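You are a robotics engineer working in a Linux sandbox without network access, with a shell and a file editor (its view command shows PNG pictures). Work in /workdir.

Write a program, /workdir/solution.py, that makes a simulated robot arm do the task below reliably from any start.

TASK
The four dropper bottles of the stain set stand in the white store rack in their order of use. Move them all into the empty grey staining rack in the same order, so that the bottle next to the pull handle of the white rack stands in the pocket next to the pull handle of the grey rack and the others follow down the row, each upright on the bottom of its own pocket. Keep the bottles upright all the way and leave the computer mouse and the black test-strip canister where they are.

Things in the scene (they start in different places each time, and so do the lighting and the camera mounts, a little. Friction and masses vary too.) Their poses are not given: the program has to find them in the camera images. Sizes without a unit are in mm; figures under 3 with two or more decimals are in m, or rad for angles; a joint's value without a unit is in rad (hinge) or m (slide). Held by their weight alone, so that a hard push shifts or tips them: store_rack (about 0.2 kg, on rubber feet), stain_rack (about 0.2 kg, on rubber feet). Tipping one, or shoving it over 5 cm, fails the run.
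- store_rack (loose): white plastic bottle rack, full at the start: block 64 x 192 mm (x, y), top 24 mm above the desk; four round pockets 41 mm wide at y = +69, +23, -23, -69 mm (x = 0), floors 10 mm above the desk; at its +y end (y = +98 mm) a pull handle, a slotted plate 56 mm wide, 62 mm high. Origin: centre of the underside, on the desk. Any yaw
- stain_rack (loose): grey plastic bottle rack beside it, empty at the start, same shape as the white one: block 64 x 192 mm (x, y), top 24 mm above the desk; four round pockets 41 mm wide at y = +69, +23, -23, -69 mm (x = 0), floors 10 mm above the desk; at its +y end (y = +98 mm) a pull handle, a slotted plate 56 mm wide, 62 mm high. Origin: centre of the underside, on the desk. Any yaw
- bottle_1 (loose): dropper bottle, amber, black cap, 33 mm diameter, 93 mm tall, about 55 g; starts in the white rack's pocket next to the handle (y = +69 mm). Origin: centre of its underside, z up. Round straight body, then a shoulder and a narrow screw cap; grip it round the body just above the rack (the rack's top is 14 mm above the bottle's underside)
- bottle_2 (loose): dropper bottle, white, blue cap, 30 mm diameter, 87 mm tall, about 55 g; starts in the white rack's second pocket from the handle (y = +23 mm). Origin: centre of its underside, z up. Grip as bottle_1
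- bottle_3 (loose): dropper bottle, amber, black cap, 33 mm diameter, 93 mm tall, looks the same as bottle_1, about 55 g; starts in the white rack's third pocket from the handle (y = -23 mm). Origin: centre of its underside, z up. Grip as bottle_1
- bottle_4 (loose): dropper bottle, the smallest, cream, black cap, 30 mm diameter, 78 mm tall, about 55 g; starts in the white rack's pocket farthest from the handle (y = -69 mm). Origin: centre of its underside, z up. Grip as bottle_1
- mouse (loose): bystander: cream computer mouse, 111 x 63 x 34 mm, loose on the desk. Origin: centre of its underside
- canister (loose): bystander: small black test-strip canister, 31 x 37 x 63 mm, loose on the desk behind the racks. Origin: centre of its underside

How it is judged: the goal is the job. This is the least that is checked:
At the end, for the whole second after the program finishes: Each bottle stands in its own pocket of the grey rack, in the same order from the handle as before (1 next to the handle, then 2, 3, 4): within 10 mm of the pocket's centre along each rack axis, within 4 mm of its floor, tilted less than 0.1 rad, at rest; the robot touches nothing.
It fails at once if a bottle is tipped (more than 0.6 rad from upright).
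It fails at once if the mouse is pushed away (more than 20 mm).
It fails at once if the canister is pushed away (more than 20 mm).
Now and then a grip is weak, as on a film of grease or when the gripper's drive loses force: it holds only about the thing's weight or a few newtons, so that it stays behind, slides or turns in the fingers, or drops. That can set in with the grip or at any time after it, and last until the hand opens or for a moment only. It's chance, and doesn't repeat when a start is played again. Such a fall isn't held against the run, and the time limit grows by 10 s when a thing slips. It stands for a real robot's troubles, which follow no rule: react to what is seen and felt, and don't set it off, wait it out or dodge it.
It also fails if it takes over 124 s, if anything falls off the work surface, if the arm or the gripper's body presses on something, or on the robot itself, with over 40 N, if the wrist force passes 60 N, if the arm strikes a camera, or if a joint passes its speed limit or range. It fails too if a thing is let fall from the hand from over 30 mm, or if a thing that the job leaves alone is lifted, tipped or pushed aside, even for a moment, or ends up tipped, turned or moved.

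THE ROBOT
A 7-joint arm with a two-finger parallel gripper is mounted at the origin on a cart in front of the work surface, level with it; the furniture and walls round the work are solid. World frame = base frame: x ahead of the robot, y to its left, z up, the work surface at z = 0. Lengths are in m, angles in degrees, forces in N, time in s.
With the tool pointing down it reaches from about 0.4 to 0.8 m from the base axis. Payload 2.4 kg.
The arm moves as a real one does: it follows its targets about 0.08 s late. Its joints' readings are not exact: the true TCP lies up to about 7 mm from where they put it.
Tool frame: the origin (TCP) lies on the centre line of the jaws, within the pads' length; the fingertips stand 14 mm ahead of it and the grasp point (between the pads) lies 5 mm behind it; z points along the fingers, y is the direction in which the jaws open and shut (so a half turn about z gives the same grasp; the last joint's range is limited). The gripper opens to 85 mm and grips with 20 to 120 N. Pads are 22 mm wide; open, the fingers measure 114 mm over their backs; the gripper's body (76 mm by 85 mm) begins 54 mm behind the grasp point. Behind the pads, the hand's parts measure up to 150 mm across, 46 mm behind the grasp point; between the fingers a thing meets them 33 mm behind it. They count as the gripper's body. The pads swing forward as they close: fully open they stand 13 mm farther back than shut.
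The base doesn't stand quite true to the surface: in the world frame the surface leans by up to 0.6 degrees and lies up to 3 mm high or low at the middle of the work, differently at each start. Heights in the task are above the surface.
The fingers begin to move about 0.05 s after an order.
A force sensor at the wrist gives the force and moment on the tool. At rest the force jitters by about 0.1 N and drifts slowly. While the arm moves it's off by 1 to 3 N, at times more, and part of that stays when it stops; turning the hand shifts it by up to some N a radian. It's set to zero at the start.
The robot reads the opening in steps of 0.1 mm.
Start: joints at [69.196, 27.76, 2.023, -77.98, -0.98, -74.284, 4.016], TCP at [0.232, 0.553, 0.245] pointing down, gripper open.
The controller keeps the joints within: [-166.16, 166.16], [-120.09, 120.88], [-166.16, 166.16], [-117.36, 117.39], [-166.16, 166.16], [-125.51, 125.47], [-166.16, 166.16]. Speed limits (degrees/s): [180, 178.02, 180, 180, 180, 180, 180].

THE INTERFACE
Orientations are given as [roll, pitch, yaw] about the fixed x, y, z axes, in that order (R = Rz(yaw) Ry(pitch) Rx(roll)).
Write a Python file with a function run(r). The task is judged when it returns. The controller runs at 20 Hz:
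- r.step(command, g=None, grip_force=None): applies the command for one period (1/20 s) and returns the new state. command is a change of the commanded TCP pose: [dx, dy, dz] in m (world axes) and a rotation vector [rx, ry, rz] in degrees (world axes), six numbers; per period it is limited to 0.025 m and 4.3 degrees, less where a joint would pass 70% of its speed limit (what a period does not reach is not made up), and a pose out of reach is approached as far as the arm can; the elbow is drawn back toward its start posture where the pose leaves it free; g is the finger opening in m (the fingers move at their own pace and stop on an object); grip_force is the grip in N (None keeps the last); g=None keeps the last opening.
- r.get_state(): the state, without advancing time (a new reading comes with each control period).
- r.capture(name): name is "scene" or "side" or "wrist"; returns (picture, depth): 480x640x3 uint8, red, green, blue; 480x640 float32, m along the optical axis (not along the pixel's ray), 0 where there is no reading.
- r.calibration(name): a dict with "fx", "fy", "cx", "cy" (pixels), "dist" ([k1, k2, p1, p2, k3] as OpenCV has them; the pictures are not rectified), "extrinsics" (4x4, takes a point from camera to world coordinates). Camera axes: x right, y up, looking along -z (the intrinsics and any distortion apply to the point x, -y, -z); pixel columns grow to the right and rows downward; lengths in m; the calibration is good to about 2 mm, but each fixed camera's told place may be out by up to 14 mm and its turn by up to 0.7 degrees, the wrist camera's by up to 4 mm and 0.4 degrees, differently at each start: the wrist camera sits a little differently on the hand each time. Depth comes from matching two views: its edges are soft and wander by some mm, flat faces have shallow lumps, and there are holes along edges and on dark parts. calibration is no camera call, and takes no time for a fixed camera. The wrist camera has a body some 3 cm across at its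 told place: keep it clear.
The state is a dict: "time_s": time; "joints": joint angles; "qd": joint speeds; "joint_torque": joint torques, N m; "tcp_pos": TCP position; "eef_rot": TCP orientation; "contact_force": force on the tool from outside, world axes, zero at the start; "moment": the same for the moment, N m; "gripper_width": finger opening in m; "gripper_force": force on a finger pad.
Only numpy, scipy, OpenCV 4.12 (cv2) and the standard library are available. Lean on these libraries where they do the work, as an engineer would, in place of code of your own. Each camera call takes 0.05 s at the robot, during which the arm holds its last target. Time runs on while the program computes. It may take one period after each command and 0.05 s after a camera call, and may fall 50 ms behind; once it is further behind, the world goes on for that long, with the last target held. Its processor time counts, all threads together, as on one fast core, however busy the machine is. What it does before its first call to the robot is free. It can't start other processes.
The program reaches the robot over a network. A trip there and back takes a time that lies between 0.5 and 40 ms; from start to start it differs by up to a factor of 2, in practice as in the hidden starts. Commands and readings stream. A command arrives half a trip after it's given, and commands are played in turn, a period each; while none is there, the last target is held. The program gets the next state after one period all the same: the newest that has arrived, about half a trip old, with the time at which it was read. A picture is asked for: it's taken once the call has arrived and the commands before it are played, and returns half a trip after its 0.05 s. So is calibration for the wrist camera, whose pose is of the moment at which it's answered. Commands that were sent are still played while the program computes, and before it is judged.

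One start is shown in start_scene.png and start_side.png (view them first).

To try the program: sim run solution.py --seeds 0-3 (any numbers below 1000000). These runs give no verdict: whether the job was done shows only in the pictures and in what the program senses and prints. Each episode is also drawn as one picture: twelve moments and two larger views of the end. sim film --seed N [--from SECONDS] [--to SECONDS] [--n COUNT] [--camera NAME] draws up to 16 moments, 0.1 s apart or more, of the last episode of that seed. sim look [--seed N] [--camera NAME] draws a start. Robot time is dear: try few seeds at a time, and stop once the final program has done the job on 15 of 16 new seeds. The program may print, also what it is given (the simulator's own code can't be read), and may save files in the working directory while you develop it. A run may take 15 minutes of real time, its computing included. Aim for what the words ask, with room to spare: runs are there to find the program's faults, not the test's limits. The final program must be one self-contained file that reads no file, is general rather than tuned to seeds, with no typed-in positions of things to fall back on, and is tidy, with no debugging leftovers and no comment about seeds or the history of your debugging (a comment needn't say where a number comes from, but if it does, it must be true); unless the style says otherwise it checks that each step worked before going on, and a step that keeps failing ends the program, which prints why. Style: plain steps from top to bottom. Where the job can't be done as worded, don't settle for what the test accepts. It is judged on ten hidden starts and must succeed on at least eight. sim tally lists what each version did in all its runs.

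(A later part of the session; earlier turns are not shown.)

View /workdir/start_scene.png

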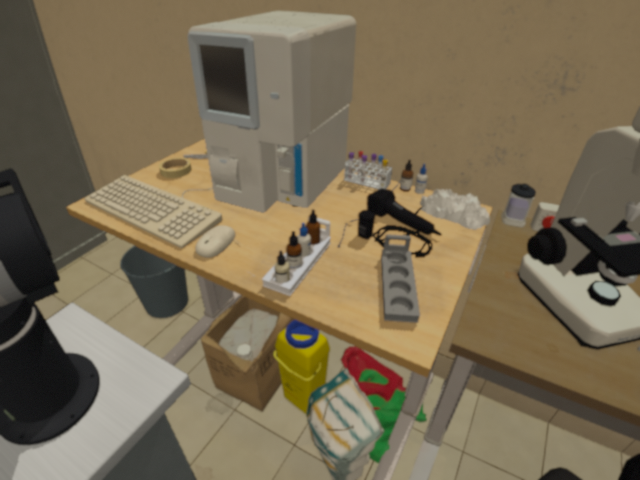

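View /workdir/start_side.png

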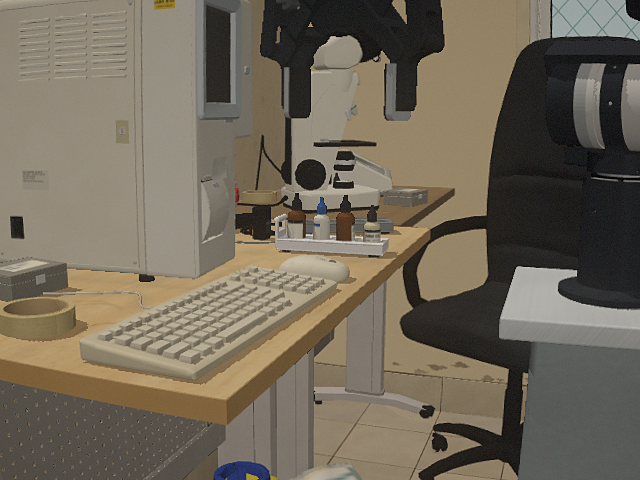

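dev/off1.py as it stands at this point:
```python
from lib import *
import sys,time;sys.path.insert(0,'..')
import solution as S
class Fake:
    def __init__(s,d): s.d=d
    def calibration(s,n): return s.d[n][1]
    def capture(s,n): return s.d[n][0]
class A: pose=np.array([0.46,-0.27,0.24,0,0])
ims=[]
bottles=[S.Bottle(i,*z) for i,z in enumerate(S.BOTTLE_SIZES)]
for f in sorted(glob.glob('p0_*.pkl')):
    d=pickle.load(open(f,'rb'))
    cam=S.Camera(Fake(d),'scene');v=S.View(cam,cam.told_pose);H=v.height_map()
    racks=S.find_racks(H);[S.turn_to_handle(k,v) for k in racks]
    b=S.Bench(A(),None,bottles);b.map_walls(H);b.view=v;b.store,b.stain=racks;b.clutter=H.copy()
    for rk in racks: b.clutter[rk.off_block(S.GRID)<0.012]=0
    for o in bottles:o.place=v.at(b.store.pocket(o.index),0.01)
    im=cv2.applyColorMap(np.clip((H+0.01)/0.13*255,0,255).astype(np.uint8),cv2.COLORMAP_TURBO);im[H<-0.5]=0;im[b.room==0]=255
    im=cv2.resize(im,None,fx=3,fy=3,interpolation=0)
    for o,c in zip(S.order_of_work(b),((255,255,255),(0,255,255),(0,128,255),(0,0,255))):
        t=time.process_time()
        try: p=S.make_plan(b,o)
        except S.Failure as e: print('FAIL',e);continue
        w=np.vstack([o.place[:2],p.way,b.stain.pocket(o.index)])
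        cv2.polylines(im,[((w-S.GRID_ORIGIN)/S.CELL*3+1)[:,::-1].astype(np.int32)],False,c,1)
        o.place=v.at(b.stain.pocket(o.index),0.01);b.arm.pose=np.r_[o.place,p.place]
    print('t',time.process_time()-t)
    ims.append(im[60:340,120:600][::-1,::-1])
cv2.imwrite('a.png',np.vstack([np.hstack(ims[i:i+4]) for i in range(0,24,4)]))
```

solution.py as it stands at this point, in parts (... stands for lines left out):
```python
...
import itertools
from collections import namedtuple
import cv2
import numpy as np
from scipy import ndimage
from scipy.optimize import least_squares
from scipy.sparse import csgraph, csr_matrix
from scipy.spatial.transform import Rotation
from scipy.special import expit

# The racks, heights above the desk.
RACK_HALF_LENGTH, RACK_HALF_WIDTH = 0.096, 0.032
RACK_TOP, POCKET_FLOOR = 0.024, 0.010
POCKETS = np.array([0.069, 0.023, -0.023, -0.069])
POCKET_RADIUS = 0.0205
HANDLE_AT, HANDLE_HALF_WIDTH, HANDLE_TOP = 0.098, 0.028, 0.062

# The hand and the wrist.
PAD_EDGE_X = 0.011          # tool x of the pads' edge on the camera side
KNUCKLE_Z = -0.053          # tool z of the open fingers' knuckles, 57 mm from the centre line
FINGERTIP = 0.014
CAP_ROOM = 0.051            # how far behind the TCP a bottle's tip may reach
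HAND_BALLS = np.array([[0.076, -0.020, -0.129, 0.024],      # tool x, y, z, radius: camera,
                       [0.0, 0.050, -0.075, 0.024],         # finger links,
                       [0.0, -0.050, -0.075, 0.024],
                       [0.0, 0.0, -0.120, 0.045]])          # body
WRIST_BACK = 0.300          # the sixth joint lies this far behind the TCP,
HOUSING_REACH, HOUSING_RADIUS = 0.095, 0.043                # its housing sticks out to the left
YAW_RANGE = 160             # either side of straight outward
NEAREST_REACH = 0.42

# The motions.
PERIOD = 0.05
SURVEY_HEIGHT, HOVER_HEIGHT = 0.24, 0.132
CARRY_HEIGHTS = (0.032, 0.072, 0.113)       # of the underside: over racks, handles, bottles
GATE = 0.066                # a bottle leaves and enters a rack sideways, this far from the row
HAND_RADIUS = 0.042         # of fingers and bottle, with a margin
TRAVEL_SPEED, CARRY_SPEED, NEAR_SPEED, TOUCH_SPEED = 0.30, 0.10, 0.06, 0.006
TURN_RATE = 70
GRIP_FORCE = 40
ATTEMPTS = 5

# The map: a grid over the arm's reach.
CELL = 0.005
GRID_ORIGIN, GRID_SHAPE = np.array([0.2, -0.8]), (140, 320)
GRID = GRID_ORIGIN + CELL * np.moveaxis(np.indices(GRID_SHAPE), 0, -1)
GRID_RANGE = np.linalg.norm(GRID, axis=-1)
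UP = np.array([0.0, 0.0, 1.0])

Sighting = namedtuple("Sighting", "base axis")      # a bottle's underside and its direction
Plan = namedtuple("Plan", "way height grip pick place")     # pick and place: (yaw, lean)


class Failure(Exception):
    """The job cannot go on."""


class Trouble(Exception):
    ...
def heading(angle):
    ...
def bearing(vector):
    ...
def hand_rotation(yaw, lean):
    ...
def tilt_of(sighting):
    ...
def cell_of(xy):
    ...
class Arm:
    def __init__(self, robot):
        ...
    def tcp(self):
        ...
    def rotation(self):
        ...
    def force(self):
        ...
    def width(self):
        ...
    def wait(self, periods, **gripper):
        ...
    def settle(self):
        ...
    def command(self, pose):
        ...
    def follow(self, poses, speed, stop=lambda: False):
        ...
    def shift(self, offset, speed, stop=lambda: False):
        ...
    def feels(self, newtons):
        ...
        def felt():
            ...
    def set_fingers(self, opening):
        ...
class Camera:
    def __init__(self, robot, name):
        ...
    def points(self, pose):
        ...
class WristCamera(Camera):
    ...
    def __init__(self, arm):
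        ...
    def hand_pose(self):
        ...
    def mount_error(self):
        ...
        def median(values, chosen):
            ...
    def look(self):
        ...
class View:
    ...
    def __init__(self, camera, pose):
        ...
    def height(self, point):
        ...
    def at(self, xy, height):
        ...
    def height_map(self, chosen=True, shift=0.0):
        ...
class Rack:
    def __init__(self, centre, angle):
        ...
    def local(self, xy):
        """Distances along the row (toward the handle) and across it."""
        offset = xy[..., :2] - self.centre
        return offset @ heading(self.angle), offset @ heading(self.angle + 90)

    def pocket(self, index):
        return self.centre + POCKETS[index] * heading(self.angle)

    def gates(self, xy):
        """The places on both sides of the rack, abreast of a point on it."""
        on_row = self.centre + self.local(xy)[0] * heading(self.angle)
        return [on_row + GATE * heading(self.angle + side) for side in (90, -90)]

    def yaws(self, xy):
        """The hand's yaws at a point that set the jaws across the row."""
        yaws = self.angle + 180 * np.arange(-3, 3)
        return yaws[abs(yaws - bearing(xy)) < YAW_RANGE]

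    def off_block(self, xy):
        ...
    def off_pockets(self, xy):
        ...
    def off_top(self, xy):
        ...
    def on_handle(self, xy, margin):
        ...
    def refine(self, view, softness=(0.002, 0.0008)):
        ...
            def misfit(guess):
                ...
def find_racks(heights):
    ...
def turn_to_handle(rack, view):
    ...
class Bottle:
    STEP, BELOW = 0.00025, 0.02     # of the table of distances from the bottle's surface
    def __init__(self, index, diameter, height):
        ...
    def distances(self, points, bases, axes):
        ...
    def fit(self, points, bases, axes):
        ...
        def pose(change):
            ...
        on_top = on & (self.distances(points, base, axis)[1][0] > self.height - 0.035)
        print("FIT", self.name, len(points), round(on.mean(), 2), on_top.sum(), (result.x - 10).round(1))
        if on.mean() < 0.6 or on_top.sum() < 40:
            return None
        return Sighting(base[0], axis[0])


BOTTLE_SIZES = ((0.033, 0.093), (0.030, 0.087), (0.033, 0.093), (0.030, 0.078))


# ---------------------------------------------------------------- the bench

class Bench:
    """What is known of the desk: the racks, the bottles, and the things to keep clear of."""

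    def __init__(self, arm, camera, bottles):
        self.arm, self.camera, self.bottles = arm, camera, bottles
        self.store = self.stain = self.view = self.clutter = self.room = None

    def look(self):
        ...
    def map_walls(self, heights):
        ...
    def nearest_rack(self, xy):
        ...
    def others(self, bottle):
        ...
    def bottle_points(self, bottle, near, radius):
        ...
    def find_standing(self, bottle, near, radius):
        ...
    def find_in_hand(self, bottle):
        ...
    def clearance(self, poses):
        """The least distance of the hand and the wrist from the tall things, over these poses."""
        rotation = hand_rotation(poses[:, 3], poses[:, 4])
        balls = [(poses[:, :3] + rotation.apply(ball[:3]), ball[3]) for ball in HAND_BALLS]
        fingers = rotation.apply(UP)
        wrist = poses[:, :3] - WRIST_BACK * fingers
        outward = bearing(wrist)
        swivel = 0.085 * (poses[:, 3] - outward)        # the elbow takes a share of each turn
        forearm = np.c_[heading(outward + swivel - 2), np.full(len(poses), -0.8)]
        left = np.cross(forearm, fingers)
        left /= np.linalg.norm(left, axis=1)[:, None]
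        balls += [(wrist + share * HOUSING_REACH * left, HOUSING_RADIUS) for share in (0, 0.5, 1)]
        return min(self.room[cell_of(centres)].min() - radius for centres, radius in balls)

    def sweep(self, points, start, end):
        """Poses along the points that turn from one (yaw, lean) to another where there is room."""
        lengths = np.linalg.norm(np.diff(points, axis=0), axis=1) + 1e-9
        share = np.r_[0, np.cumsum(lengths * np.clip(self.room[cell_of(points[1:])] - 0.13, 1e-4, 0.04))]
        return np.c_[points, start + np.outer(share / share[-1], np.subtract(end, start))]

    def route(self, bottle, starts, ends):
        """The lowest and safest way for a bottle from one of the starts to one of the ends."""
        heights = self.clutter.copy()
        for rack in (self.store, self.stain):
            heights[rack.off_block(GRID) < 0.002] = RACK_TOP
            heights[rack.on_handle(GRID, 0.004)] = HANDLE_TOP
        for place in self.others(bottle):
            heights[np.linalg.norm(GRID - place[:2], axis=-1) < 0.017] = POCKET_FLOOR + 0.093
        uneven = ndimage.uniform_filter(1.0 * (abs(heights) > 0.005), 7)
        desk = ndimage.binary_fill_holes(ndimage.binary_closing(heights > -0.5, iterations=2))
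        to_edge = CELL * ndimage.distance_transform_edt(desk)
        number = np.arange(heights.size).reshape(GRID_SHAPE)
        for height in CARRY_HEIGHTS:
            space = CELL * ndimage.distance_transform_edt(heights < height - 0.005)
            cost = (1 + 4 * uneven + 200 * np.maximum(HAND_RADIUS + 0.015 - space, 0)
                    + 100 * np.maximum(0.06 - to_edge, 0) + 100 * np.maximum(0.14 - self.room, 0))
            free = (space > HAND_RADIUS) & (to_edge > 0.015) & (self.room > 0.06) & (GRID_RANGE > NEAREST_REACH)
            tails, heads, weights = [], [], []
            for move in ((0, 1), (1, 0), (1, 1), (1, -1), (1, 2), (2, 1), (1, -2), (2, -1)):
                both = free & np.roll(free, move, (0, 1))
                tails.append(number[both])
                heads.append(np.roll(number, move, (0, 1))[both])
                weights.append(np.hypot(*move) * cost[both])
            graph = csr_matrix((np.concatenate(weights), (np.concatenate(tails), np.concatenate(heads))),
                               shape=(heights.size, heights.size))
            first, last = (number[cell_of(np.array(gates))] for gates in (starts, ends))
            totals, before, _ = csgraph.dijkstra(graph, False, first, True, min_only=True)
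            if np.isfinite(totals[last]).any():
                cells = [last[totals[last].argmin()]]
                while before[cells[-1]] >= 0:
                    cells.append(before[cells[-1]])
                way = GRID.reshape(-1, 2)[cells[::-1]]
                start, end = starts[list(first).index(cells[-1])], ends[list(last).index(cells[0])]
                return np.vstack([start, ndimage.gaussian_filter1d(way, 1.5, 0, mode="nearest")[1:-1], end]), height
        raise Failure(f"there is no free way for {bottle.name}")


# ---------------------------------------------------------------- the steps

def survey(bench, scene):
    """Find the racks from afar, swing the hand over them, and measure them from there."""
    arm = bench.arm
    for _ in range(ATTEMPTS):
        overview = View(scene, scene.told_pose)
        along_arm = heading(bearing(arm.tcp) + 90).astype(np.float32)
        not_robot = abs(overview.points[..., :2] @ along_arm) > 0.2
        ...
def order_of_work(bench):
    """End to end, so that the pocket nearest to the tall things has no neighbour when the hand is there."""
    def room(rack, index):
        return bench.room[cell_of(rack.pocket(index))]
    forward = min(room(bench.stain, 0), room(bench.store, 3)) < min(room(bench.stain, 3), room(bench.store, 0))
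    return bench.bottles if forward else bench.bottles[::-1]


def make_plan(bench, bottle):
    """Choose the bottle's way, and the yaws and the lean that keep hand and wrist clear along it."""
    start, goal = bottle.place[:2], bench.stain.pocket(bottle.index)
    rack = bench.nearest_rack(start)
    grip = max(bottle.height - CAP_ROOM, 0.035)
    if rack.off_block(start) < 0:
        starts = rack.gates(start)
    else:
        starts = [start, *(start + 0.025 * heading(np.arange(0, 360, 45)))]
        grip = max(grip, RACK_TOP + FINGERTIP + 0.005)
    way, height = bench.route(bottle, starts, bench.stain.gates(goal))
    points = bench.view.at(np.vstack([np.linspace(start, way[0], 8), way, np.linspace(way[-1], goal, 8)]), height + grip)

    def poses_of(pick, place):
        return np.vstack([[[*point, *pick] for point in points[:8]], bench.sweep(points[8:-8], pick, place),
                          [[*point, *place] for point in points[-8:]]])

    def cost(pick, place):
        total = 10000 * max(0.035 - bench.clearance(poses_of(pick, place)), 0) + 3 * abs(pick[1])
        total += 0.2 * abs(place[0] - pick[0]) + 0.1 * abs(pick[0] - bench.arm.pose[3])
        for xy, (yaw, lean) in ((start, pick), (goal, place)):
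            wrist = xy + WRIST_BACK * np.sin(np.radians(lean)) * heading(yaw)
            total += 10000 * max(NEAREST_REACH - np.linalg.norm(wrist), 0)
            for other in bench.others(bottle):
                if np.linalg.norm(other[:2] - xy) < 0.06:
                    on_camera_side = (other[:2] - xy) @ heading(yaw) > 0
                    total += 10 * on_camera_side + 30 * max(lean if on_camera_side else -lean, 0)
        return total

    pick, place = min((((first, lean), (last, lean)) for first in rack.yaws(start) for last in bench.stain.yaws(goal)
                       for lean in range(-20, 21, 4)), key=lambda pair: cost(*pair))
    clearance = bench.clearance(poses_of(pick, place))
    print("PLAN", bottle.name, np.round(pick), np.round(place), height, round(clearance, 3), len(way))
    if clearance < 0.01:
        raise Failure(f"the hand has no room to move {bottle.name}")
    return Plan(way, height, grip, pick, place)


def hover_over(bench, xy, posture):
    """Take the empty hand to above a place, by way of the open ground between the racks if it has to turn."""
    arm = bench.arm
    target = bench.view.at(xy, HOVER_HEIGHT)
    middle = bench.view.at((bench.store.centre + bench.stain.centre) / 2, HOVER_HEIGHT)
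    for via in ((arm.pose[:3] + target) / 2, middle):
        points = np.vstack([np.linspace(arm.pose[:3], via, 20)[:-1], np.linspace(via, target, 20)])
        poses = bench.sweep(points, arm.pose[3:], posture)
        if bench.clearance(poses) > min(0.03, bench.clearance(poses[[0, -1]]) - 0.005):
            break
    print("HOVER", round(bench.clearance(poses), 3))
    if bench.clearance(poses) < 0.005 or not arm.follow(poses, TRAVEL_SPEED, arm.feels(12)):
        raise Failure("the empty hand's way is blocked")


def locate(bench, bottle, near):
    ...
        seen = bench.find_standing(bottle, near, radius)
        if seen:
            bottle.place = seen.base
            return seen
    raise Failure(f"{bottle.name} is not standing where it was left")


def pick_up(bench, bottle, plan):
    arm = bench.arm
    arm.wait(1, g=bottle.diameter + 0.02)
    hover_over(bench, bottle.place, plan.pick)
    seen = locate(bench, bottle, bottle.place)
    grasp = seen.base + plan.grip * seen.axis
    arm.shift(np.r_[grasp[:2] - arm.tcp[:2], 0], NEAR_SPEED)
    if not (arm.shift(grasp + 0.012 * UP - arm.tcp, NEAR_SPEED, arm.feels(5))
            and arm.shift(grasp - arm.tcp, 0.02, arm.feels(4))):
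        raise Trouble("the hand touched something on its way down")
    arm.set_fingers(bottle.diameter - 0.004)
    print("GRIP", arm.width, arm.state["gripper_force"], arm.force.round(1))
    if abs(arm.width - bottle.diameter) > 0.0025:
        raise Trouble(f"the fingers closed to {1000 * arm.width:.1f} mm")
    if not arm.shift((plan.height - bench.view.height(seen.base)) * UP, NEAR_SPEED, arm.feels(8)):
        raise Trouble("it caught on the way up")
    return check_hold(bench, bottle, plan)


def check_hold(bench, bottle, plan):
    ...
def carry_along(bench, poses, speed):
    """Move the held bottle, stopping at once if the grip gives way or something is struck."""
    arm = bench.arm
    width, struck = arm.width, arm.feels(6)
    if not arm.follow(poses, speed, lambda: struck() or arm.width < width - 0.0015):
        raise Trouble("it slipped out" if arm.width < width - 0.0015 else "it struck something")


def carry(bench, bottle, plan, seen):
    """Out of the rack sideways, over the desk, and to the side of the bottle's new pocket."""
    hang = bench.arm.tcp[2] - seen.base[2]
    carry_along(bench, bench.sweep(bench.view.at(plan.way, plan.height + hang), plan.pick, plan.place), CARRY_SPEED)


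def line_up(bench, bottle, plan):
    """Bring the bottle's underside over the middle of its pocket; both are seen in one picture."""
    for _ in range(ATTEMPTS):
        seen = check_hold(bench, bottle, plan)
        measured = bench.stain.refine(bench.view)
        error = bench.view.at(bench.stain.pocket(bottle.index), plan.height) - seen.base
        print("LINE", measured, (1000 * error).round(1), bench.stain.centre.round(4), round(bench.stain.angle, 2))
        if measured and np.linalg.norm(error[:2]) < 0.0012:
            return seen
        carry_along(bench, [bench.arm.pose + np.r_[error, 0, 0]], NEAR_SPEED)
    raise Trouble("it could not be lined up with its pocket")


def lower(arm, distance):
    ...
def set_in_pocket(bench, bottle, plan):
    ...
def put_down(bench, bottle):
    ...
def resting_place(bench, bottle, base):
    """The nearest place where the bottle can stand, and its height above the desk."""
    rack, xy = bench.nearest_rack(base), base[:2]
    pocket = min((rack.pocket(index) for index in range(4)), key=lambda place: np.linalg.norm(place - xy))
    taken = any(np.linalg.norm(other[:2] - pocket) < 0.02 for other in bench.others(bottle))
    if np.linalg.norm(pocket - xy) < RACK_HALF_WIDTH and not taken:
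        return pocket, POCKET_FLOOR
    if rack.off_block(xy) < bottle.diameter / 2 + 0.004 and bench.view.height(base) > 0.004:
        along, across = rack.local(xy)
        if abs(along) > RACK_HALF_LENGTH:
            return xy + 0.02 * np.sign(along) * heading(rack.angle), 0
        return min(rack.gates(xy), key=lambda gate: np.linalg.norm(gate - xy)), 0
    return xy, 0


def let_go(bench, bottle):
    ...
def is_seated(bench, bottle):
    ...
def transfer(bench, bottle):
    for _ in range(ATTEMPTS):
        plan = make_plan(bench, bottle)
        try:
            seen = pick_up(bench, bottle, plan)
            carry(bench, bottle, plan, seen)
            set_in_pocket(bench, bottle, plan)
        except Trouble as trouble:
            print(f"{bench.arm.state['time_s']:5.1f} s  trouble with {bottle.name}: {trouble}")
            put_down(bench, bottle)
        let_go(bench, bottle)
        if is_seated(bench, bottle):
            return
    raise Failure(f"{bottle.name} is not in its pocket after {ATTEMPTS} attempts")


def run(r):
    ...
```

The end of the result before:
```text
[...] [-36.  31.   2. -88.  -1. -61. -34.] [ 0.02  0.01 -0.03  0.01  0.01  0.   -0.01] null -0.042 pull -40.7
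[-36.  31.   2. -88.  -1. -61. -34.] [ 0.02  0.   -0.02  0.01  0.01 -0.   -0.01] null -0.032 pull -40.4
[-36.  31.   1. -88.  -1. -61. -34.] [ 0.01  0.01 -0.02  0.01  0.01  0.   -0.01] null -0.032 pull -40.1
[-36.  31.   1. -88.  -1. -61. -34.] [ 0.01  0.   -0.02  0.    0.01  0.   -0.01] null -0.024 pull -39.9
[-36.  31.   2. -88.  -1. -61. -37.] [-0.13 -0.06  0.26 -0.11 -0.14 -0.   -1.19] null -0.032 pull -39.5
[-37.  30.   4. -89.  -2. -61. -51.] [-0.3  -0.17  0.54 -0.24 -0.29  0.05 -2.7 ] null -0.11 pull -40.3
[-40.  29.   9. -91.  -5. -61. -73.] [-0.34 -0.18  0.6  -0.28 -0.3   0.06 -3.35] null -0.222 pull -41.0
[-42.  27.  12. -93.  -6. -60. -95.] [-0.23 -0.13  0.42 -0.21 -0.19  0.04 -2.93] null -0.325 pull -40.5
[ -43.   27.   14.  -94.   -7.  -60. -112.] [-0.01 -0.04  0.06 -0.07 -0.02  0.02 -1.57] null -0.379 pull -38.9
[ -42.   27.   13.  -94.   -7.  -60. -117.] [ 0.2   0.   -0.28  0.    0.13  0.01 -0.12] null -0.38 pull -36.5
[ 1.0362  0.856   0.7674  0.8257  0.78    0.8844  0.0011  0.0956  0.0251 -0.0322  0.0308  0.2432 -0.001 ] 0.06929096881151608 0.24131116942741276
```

```bash
cd /workdir; python3 - <<'E'
s=open('solution.py').read()
def between(a,b,new):
    global s
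    i=s.index(a);j=s.index(b,i);s=s[:i]+new+s[j:]
between('    def route(self','\n\n# ---------------------------------------------------------------- the steps','''    def route(self, bottle, start, goal, height):
        """The safest way for a bottle carried at this height, or None.

        Returns the way and the slice of it on which the hand has room to turn.
        """
        heights = self.clutter.copy()
        for rack in (self.store, self.stain):
            heights[rack.off_block(GRID) < 0.002] = RACK_TOP
            heights[rack.on_handle(GRID, 0.004)] = HANDLE_TOP
        for place in self.others(bottle):
            heights[np.linalg.norm(GRID - place[:2], axis=-1) < 0.017] = TALLEST_TIP
        space = CELL * ndimage.distance_transform_edt(heights < height - 0.005)
        desk = ndimage.binary_fill_holes(ndimage.binary_closing(heights > -0.5, iterations=2))
        to_edge = CELL * ndimage.distance_transform_edt(desk)
        free = (space > HAND_RADIUS) & (to_edge > 0.015) & (self.room > 0.06) & (GRID_RANGE > NEAREST_REACH)
        cost = 1 + 4 * ndimage.uniform_filter(1.0 * (abs(heights) > 0.005), 7)
        for distance, wanted in ((space, HAND_RADIUS + 0.015), (to_edge, 0.05), (self.room, 0.14), (GRID_RANGE, 0.45)):
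            cost += 200 * np.maximum(wanted - distance, 0)

        number = np.arange(heights.size).reshape(GRID_SHAPE)
        links = []
        for move in ((0, 1), (1, 0), (1, 1), (1, -1), (1, 2), (2, 1), (1, -2), (2, -1)):
            both = free & np.roll(free, move, (0, 1))
            links.append(np.c_[number[both], np.roll(number, move, (0, 1))[both], np.hypot(*move) * cost[both]])

        # Near other bottles or a handle the hand slides straight, along or across the row, until it is free.
        first, last = heights.size, heights.size + 1
        for node, xy in ((first, start), (last, goal)):
            for turn, reach in ((90, 0.08), (-90, 0.08), (0, 0.03), (180, 0.03)):
                for steps in range(int(reach / CELL) + 1):
                    cell = cell_of(xy + steps * CELL * heading(self.nearest_rack(xy).angle + turn))
                    if free[cell]:
                        links.append([[node, number[cell], 1 + 5 * steps]])
                    if free[cell] or space[cell] < 0.017:
                        break
        links = np.unique(np.vstack(links), axis=0)
        graph = csr_matrix((links[:, 2], links[:, :2].T.astype(int)), shape=(last + 1, last + 1))
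        before = csgraph.dijkstra(graph, directed=False, indices=first, return_predecessors=True)[1]
        if before[last] < 0:
            return None
        cells = [before[last]]
        while before[cells[-1]] != first:
            cells.append(before[cells[-1]])
        way = ndimage.gaussian_filter1d(GRID.reshape(-1, 2)[cells[::-1]], 1.5, axis=0, mode="nearest")
        return np.vstack([np.linspace(start, way[0], 8), way, np.linspace(way[-1], goal, 8)]), slice(7, -7)
''')
s=s.replace('''        """The safest way for a bottle carried at this height, or None.

        Returns the way and the slice of it on which the hand has room to turn.
        """''','''        """The safest way for a bottle carried at this height, or None."""''')
s=s.replace("return np.vstack([np.linspace(start, way[0], 8), way, np.linspace(way[-1], goal, 8)]), slice(7, -7)","return np.vstack([np.linspace(start, way[0], SLIDE), way, np.linspace(way[-1], goal, SLIDE)])")
s=s.replace("links = np.unique(np.vstack(links), axis=0)","links = np.vstack(links)")
between('    def sweep(self','    def route(self','''    def sweep(self, points, start, end, straight=1):
        """Poses along the points that turn from one (yaw, lean) to another where there is room.

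        The hand does not turn on the first and the last `straight` points.
        """
        turn = np.linalg.norm(np.diff(points, axis=0), axis=1) + 1e-9
        turn *= np.clip(self.room[cell_of(points[1:])] - 0.13, 1e-4, 0.04)
        turn[:straight - 1] = turn[len(points) - straight:] = 0
        share = np.r_[0, np.cumsum(turn)] / turn.sum()
        return np.c_[points, start + np.outer(share, np.subtract(end, start))]

''')
between('def make_plan','def hover_over','''def make_plan(bench, bottle):
    """Choose the lowest way for the bottle, with yaws and a lean that keep hand and wrist clear along it."""
    start, goal = bottle.place[:2], bench.stain.pocket(bottle.index)
    rack = bench.nearest_rack(start)
    grip = max(bottle.height - CAP_ROOM, 0.035)
    if rack.off_block(start) > 0:
        grip = max(grip, RACK_TOP + FINGERTIP + 0.005)      # on the desk, a finger may be over a rack
    plans = []
    for height in CARRY_HEIGHTS:
        way = bench.route(bottle, start, goal, height)
        if way is None:
            continue
        points = bench.view.at(way, height + grip)
        for first, last, lean in itertools.product(rack.yaws(start), bench.stain.yaws(goal), range(-20, 21, 4)):
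            plans.append(Plan(bench.sweep(points, (first, lean), (last, lean), SLIDE), height, grip))
        plans = [min(plans, key=lambda plan: plan_cost(bench, bottle, plan))]
        if margin(bench, plans[0].poses) > 0.025:
            break
    if not plans or margin(bench, plans[0].poses) < 0.01:
        raise Failure(f"the hand has no room to move {bottle.name}")
    p = plans[0]; print("PLAN", bottle.name, p.poses[[0, -1], 3:].round().ravel(), p.height, round(bench.clearance(p.poses), 3), round(margin(bench, p.poses), 3), len(p.poses))
    return plans[0]


def margin(bench, poses):
    """The clearance over these poses, or less where they come near the limits of the arm's reach."""
    wrist = poses[:, :2] + WRIST_BACK * np.sin(np.radians(poses[:, 4:])) * heading(poses[:, 3])
    reach = np.linalg.norm(wrist, axis=1).min() - NEAREST_REACH
    twist = YAW_RANGE - abs(poses[:, 3] - bearing(wrist)).max()
    return min(bench.clearance(poses), reach + 0.025, 0.002 * twist + 0.025)


def plan_cost(bench, bottle, plan):
    pick, place = plan.poses[[0, -1]]
    cost = 10000 * max(0.035 - margin(bench, plan.poses), 0) + 1000 * plan.height + 3 * abs(pick[4])
    cost += 0.2 * abs(place[3] - pick[3]) + 0.1 * abs(pick[3] - bench.arm.pose[3])
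    for pose, other in itertools.product((pick, place), bench.others(bottle)):
        if np.linalg.norm(other[:2] - pose[:2]) < 0.06:     # better not to look past a neighbour or lean over it
            side = np.sign((other[:2] - pose[:2]) @ heading(pose[3]))
            cost += 10 * (side > 0) + 40 * max(side * pose[4] - 8, 0)
    return cost


''')
s=s.replace('''Plan = namedtuple("Plan", "way height grip pick place")     # pick and place: (yaw, lean)''','''Plan = namedtuple("Plan", "poses height grip")      # the carry, its height, the TCP's height on the bottle''')
s=s.replace("hover_over(bench, bottle.place, plan.pick)","hover_over(bench, bottle.place, plan.poses[0, 3:])")
between('def carry(','def line_up','''def carry(bench, bottle, plan):
    """Take the bottle over the desk, check it before it crosses the rack's edge, and go on to its pocket."""
    outside = np.flatnonzero(bench.stain.off_block(plan.poses) > 0.024)
    for leg in np.split(plan.poses[1:], outside[-1:]):
        hang = bench.arm.tcp[2] - check_hold(bench, bottle, plan).base[2]
        carry_along(bench, np.c_[bench.view.at(leg, plan.height + hang), leg[:, 3:]], CARRY_SPEED)


''')
s=s.replace('''        raise Trouble("it caught on the way up")
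    return check_hold(bench, bottle, plan)
''','''        raise Trouble("it caught on the way up")
''').replace('''            seen = pick_up(bench, bottle, plan)
            carry(bench, bottle, plan, seen)''','''            pick_up(bench, bottle, plan)
            carry(bench, bottle, plan)''')
s=s.replace('''        outward = bearing(wrist)
        swivel = 0.085 * (poses[:, 3] - outward)        # the elbow takes a share of each turn
        forearm = np.c_[heading(outward + swivel - 2), np.full(len(poses), -0.8)]
''','''        forearm = np.c_[heading(bearing(wrist) - ELBOW_SWING), np.full(len(poses), -0.8)]
''')
s=s.replace('''YAW_RANGE = 160             # either side of straight outward
NEAREST_REACH = 0.42
''','''ELBOW_SWING = 8             # allowance for the forearm pointing to the right of straight outward
YAW_RANGE = 150             # either side of straight outward
NEAREST_REACH = 0.415
''')
s=s.replace('''GATE = 0.066                # a bottle leaves and enters a rack sideways, this far from the row
HAND_RADIUS = 0.042 ''','''SLIDE = 8                   # points of a way that lead straight out of, or into, a pocket
HAND_RADIUS = 0.043 ''')
s=s.replace('''HANDLE_AT, HANDLE_HALF_WIDTH, HANDLE_TOP = 0.098, 0.028, 0.062
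''','''HANDLE_AT, HANDLE_HALF_WIDTH, HANDLE_TOP = 0.098, 0.028, 0.062

# The bottles in their order: diameter and height.
BOTTLE_SIZES = ((0.033, 0.093), (0.030, 0.087), (0.033, 0.093), (0.030, 0.078))
TALLEST_TIP = POCKET_FLOOR + 0.093
''').replace('''

BOTTLE_SIZES = ((0.033, 0.093), (0.030, 0.087), (0.033, 0.093), (0.030, 0.078))


# ----''','''

# ----''')
between('    def gates(self','    def yaws(self','')
s=s.replace('''        if abs(along) > RACK_HALF_LENGTH:
            return xy + 0.02 * np.sign(along) * heading(rack.angle), 0
        return min(rack.gates(xy), key=lambda gate: np.linalg.norm(gate - xy)), 0
''','''        step = bottle.diameter / 2 + 0.008 - rack.off_block(xy)
        if abs(along) - RACK_HALF_LENGTH > abs(across) - RACK_HALF_WIDTH:
            return xy + np.copysign(step, along) * heading(rack.angle), 0
        return xy + np.copysign(step, across) * heading(rack.angle + 90), 0
''')
open('solution.py','w').write(s)
E
cd dev; sed -i 's/w=np.vstack.*/w=p.poses[:,:2]/; s/b.arm.pose=np.r_\[o.place,p.place\]/b.arm.pose=p.poses[-1]/' off1.py; python3 off1.py | grep -v -e SCORES -e HANDLE
```

View /workdir/dev/a.png

```text
PLAN bottle 1 [ -96.    0. -138.    0.] 0.032 0.056 0.056 54
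PLAN bottle 2 [ -96.    4. -138.    4.] 0.032 0.038 0.038 50
PLAN bottle 3 [ -96.   16. -138.   16.] 0.032 0.049 0.049 53
PLAN bottle 4 [ -96.   -8. -138.   -8.] 0.032 0.031 0.031 69
t 0.03175784000000004
PLAN bottle 4 [-72. -20. -24. -20.] 0.032 0.031 0.031 36
PLAN bottle 3 [-72.  -8. -24.  -8.] 0.032 0.037 0.037 43
PLAN bottle 2 [-72.   0. -24.   0.] 0.032 0.042 0.042 58
PLAN bottle 1 [-72.   0. -24.   0.] 0.032 0.077 0.044 61
t 0.02367604999999995
PLAN bottle 1 [-48.   0. -48.   0.] 0.113 0.062 0.043 66
PLAN bottle 2 [-48.   0. -48.   0.] 0.032 0.047 0.047 66
PLAN bottle 3 [-48.  -8. -48.  -8.] 0.032 0.047 0.047 42
PLAN bottle 4 [-48.   8. -48.   8.] 0.032 0.037 0.037 36
t 0.017055629999999766
PLAN bottle 4 [-42.   0. -84.   0.] 0.032 0.035 0.035 52
PLAN bottle 3 [-42.  -4. -84.  -4.] 0.032 0.033 0.033 63
PLAN bottle 2 [-42.  -8. -84.  -8.] 0.032 0.041 0.04 62
PLAN bottle 1 [-42.   0. -84.   0.] 0.032 0.038 0.038 67
t 0.02359038999999985
PLAN bottle 4 [30.  0. 90.  0.] 0.032 0.055 0.055 41
PLAN bottle 3 [-150.    0.  -90.    0.] 0.032 0.038 0.038 39
PLAN bottle 2 [-150.   12.  -90.   12.] 0.032 0.05 0.05 56
PLAN bottle 1 [-150.   20.  -90.   20.] 0.032 0.046 0.046 62
t 0.03172341000000012
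FAIL the hand has no room to move bottle 1
PLAN bottle 2 [60. -8. 12. -8.] 0.032 0.029 0.029 44
PLAN bottle 3 [60.  0. 12.  0.] 0.032 0.036 0.036 50
PLAN bottle 4 [60.  0. 12.  0.] 0.032 0.079 0.056 58
t 0.02945291999999977
PLAN bottle 1 [-48.  16. -42.  16.] 0.032 0.042 0.042 67
PLAN bottle 2 [-48.  -8. -42.  -8.] 0.032 0.039 0.039 56
PLAN bottle 3 [-48.   0. -42.   0.] 0.032 0.039 0.039 62
PLAN bottle 4 [-48.   0. -42.   0.] 0.113 0.056 0.039 52
t 0.05356441000000034
PLAN bottle 4 [6. 0. 6. 0.] 0.032 0.076 0.038 47
PLAN bottle 3 [6. 0. 6. 0.] 0.032 0.044 0.044 38
PLAN bottle 2 [  6. -12.   6. -12.] 0.032 0.043 0.043 41
PLAN bottle 1 [  6. -20.   6. -20.] 0.032 0.022 0.022 40
t 0.06408753000000011
PLAN bottle 4 [-24. -20.  18. -20.] 0.032 0.015 0.015 41
PLAN bottle 3 [-24. -12.  18. -12.] 0.032 0.04 0.04 43
PLAN bottle 2 [-24.   0.  18.   0.] 0.032 0.038 0.038 45
PLAN bottle 1 [-24.   0.  18.   0.] 0.032 0.076 0.062 46
t 0.022255289999999484
PLAN bottle 4 [-66.   0. -60.   0.] 0.032 0.05 0.047 51
PLAN bottle 3 [-66.   0. -60.   0.] 0.032 0.037 0.037 55
PLAN bottle 2 [-66.  -8. -60.  -8.] 0.032 0.042 0.042 48
PLAN bottle 1 [-66.   8. -60.   8.] 0.032 0.043 0.043 52
t 0.023267479999999452
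PLAN bottle 1 [-150.   20. -150.   20.] 0.032 0.044 0.044 50
PLAN bottle 2 [-150.   12. -150.   12.] 0.032 0.047 0.047 37
PLAN bottle 3 [-150.    0. -150.    0.] 0.032 0.035 0.035 40
PLAN bottle 4 [-150.    0. -150.    0.] 0.032 0.073 0.073 38
t 0.02651415999999962
PLAN bottle 1 [24.  0. 42.  0.] 0.032 0.078 0.052 39
PLAN bottle 2 [24.  0. 42.  0.] 0.032 0.036 0.036 47
PLAN bottle 3 [-156.   12.   42.   12.] 0.032 0.047 0.047 42
PLAN bottle 4 [-156.   16.   42.   16.] 0.032 0.028 0.028 48
t 0.028435580000000016
PLAN bottle 4 [-12.   0. -66.   0.] 0.032 0.079 0.046 37
PLAN bottle 3 [-12.   0. -66.   0.] 0.032 0.047 0.047 47
PLAN bottle 2 [-12.  -8. -66.  -8.] 0.032 0.038 0.038 41
PLAN bottle 1 [-12. -16. -66. -16.] 0.032 0.033 0.033 40
t 0.01793632000000045
PLAN bottle 4 [18.  0. 72.  0.] 0.032 0.044 0.044 44
PLAN bottle 3 [-162.    0. -108.    0.] 0.032 0.042 0.041 43
PLAN bottle 2 [-162.   12. -108.   12.] 0.032 0.051 0.044 48
PLAN bottle 1 [-162.   20. -108.   20.] 0.032 0.044 0.043 55
t 0.02941912999999996
PLAN bottle 1 [-126.    0.  -30.    0.] 0.032 0.061 0.061 24
PLAN bottle 2 [-126.    4.  -30.    4.] 0.032 0.04 0.04 39
PLAN bottle 3 [-126.   12.  -30.   12.] 0.032 0.044 0.044 42
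PLAN bottle 4 [-126.   20.  -30.   20.] 0.032 0.039 0.039 54
t 0.020309410000000305
PLAN bottle 1 [ -60.   20. -162.   20.] 0.032 0.044 0.044 66
PLAN bottle 2 [ -60.    8. -162.    8.] 0.032 0.035 0.035 54
PLAN bottle 3 [ -60.    0. -162.    0.] 0.032 0.042 0.042 49
PLAN bottle 4 [ -60.    0. -162.    0.] 0.032 0.082 0.053 33
t 0.01950954000000049
PLAN bottle 4 [-132.    0. -162.    0.] 0.032 0.067 0.064 38
PLAN bottle 3 [-132.    4. -162.    4.] 0.032 0.045 0.045 36
PLAN bottle 2 [-132.   12. -162.   12.] 0.032 0.044 0.044 45
PLAN bottle 1 [-132.   20. -162.   20.] 0.072 0.039 0.039 49
t 0.05897177000000031
PLAN bottle 1 [ 60.   0. 114.   0.] 0.032 0.047 0.047 46
PLAN bottle 2 [ 60.   0. 114.   0.] 0.032 0.037 0.037 42
PLAN bottle 3 [ 60.   8. 114.   8.] 0.032 0.042 0.042 45
PLAN bottle 4 [ 60.  -4. 114.  -4.] 0.032 0.042 0.039 55
t 0.028603900000000237
PLAN bottle 4 [-48.   0. -78.   0.] 0.032 0.063 0.046 73
PLAN bottle 3 [-48.  -4. -78.  -4.] 0.032 0.047 0.047 53
PLAN bottle 2 [-48. -12. -78. -12.] 0.032 0.052 0.048 46
PLAN bottle 1 [-48. -16. -78. -16.] 0.032 0.033 0.033 47
t 0.02313372999999963
PLAN bottle 4 [126.   0.  84.   0.] 0.113 0.054 0.04 78
PLAN bottle 3 [126.   4.  84.   4.] 0.032 0.052 0.034 52
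PLAN bottle 2 [-54.  -8. -96.  -8.] 0.032 0.042 0.042 46
PLAN bottle 1 [-54.   8. -96.   8.] 0.032 0.037 0.037 31
t 0.02925165000000085
PLAN bottle 4 [ -66.    4. -114.    4.] 0.032 0.046 0.046 30
PLAN bottle 3 [ -66.   -8. -114.   -8.] 0.032 0.038 0.038 44
PLAN bottle 2 [ -66.   -4. -114.   -4.] 0.032 0.044 0.044 61
PLAN bottle 1 [ -66.    0. -114.    0.] 0.032 0.042 0.042 76
t 0.034723139999998764
PLAN bottle 4 [-42.   0. -66.   0.] 0.032 0.047 0.047 57
PLAN bottle 3 [-42.  -4. -66.  -4.] 0.032 0.039 0.039 65
PLAN bottle 2 [-42.  -8. -66.  -8.] 0.032 0.037 0.037 58
PLAN bottle 1 [-42.   4. -66.   4.] 0.032 0.036 0.036 60
t 0.024563560000000706
PLAN bottle 1 [-24.   4.  12.   4.] 0.032 0.067 0.052 40
PLAN bottle 2 [-24.   0.  12.   0.] 0.032 0.044 0.044 39
PLAN bottle 3 [-24.  -8.  12.  -8.] 0.032 0.039 0.039 34
PLAN bottle 4 [-24.  20.  12.  20.] 0.032 0.017 0.017 37
t 0.06485610000000008
PLAN bottle 1 [-36.  20. -30.  20.] 0.032 0.032 0.032 44
PLAN bottle 2 [-36.  -8. -30.  -8.] 0.032 0.038 0.038 46
PLAN bottle 3 [-36.   0. -30.   0.] 0.032 0.043 0.043 43
PLAN bottle 4 [-36.   0. -30.   0.] 0.032 0.076 0.034 42
t 0.016729650000000262
```

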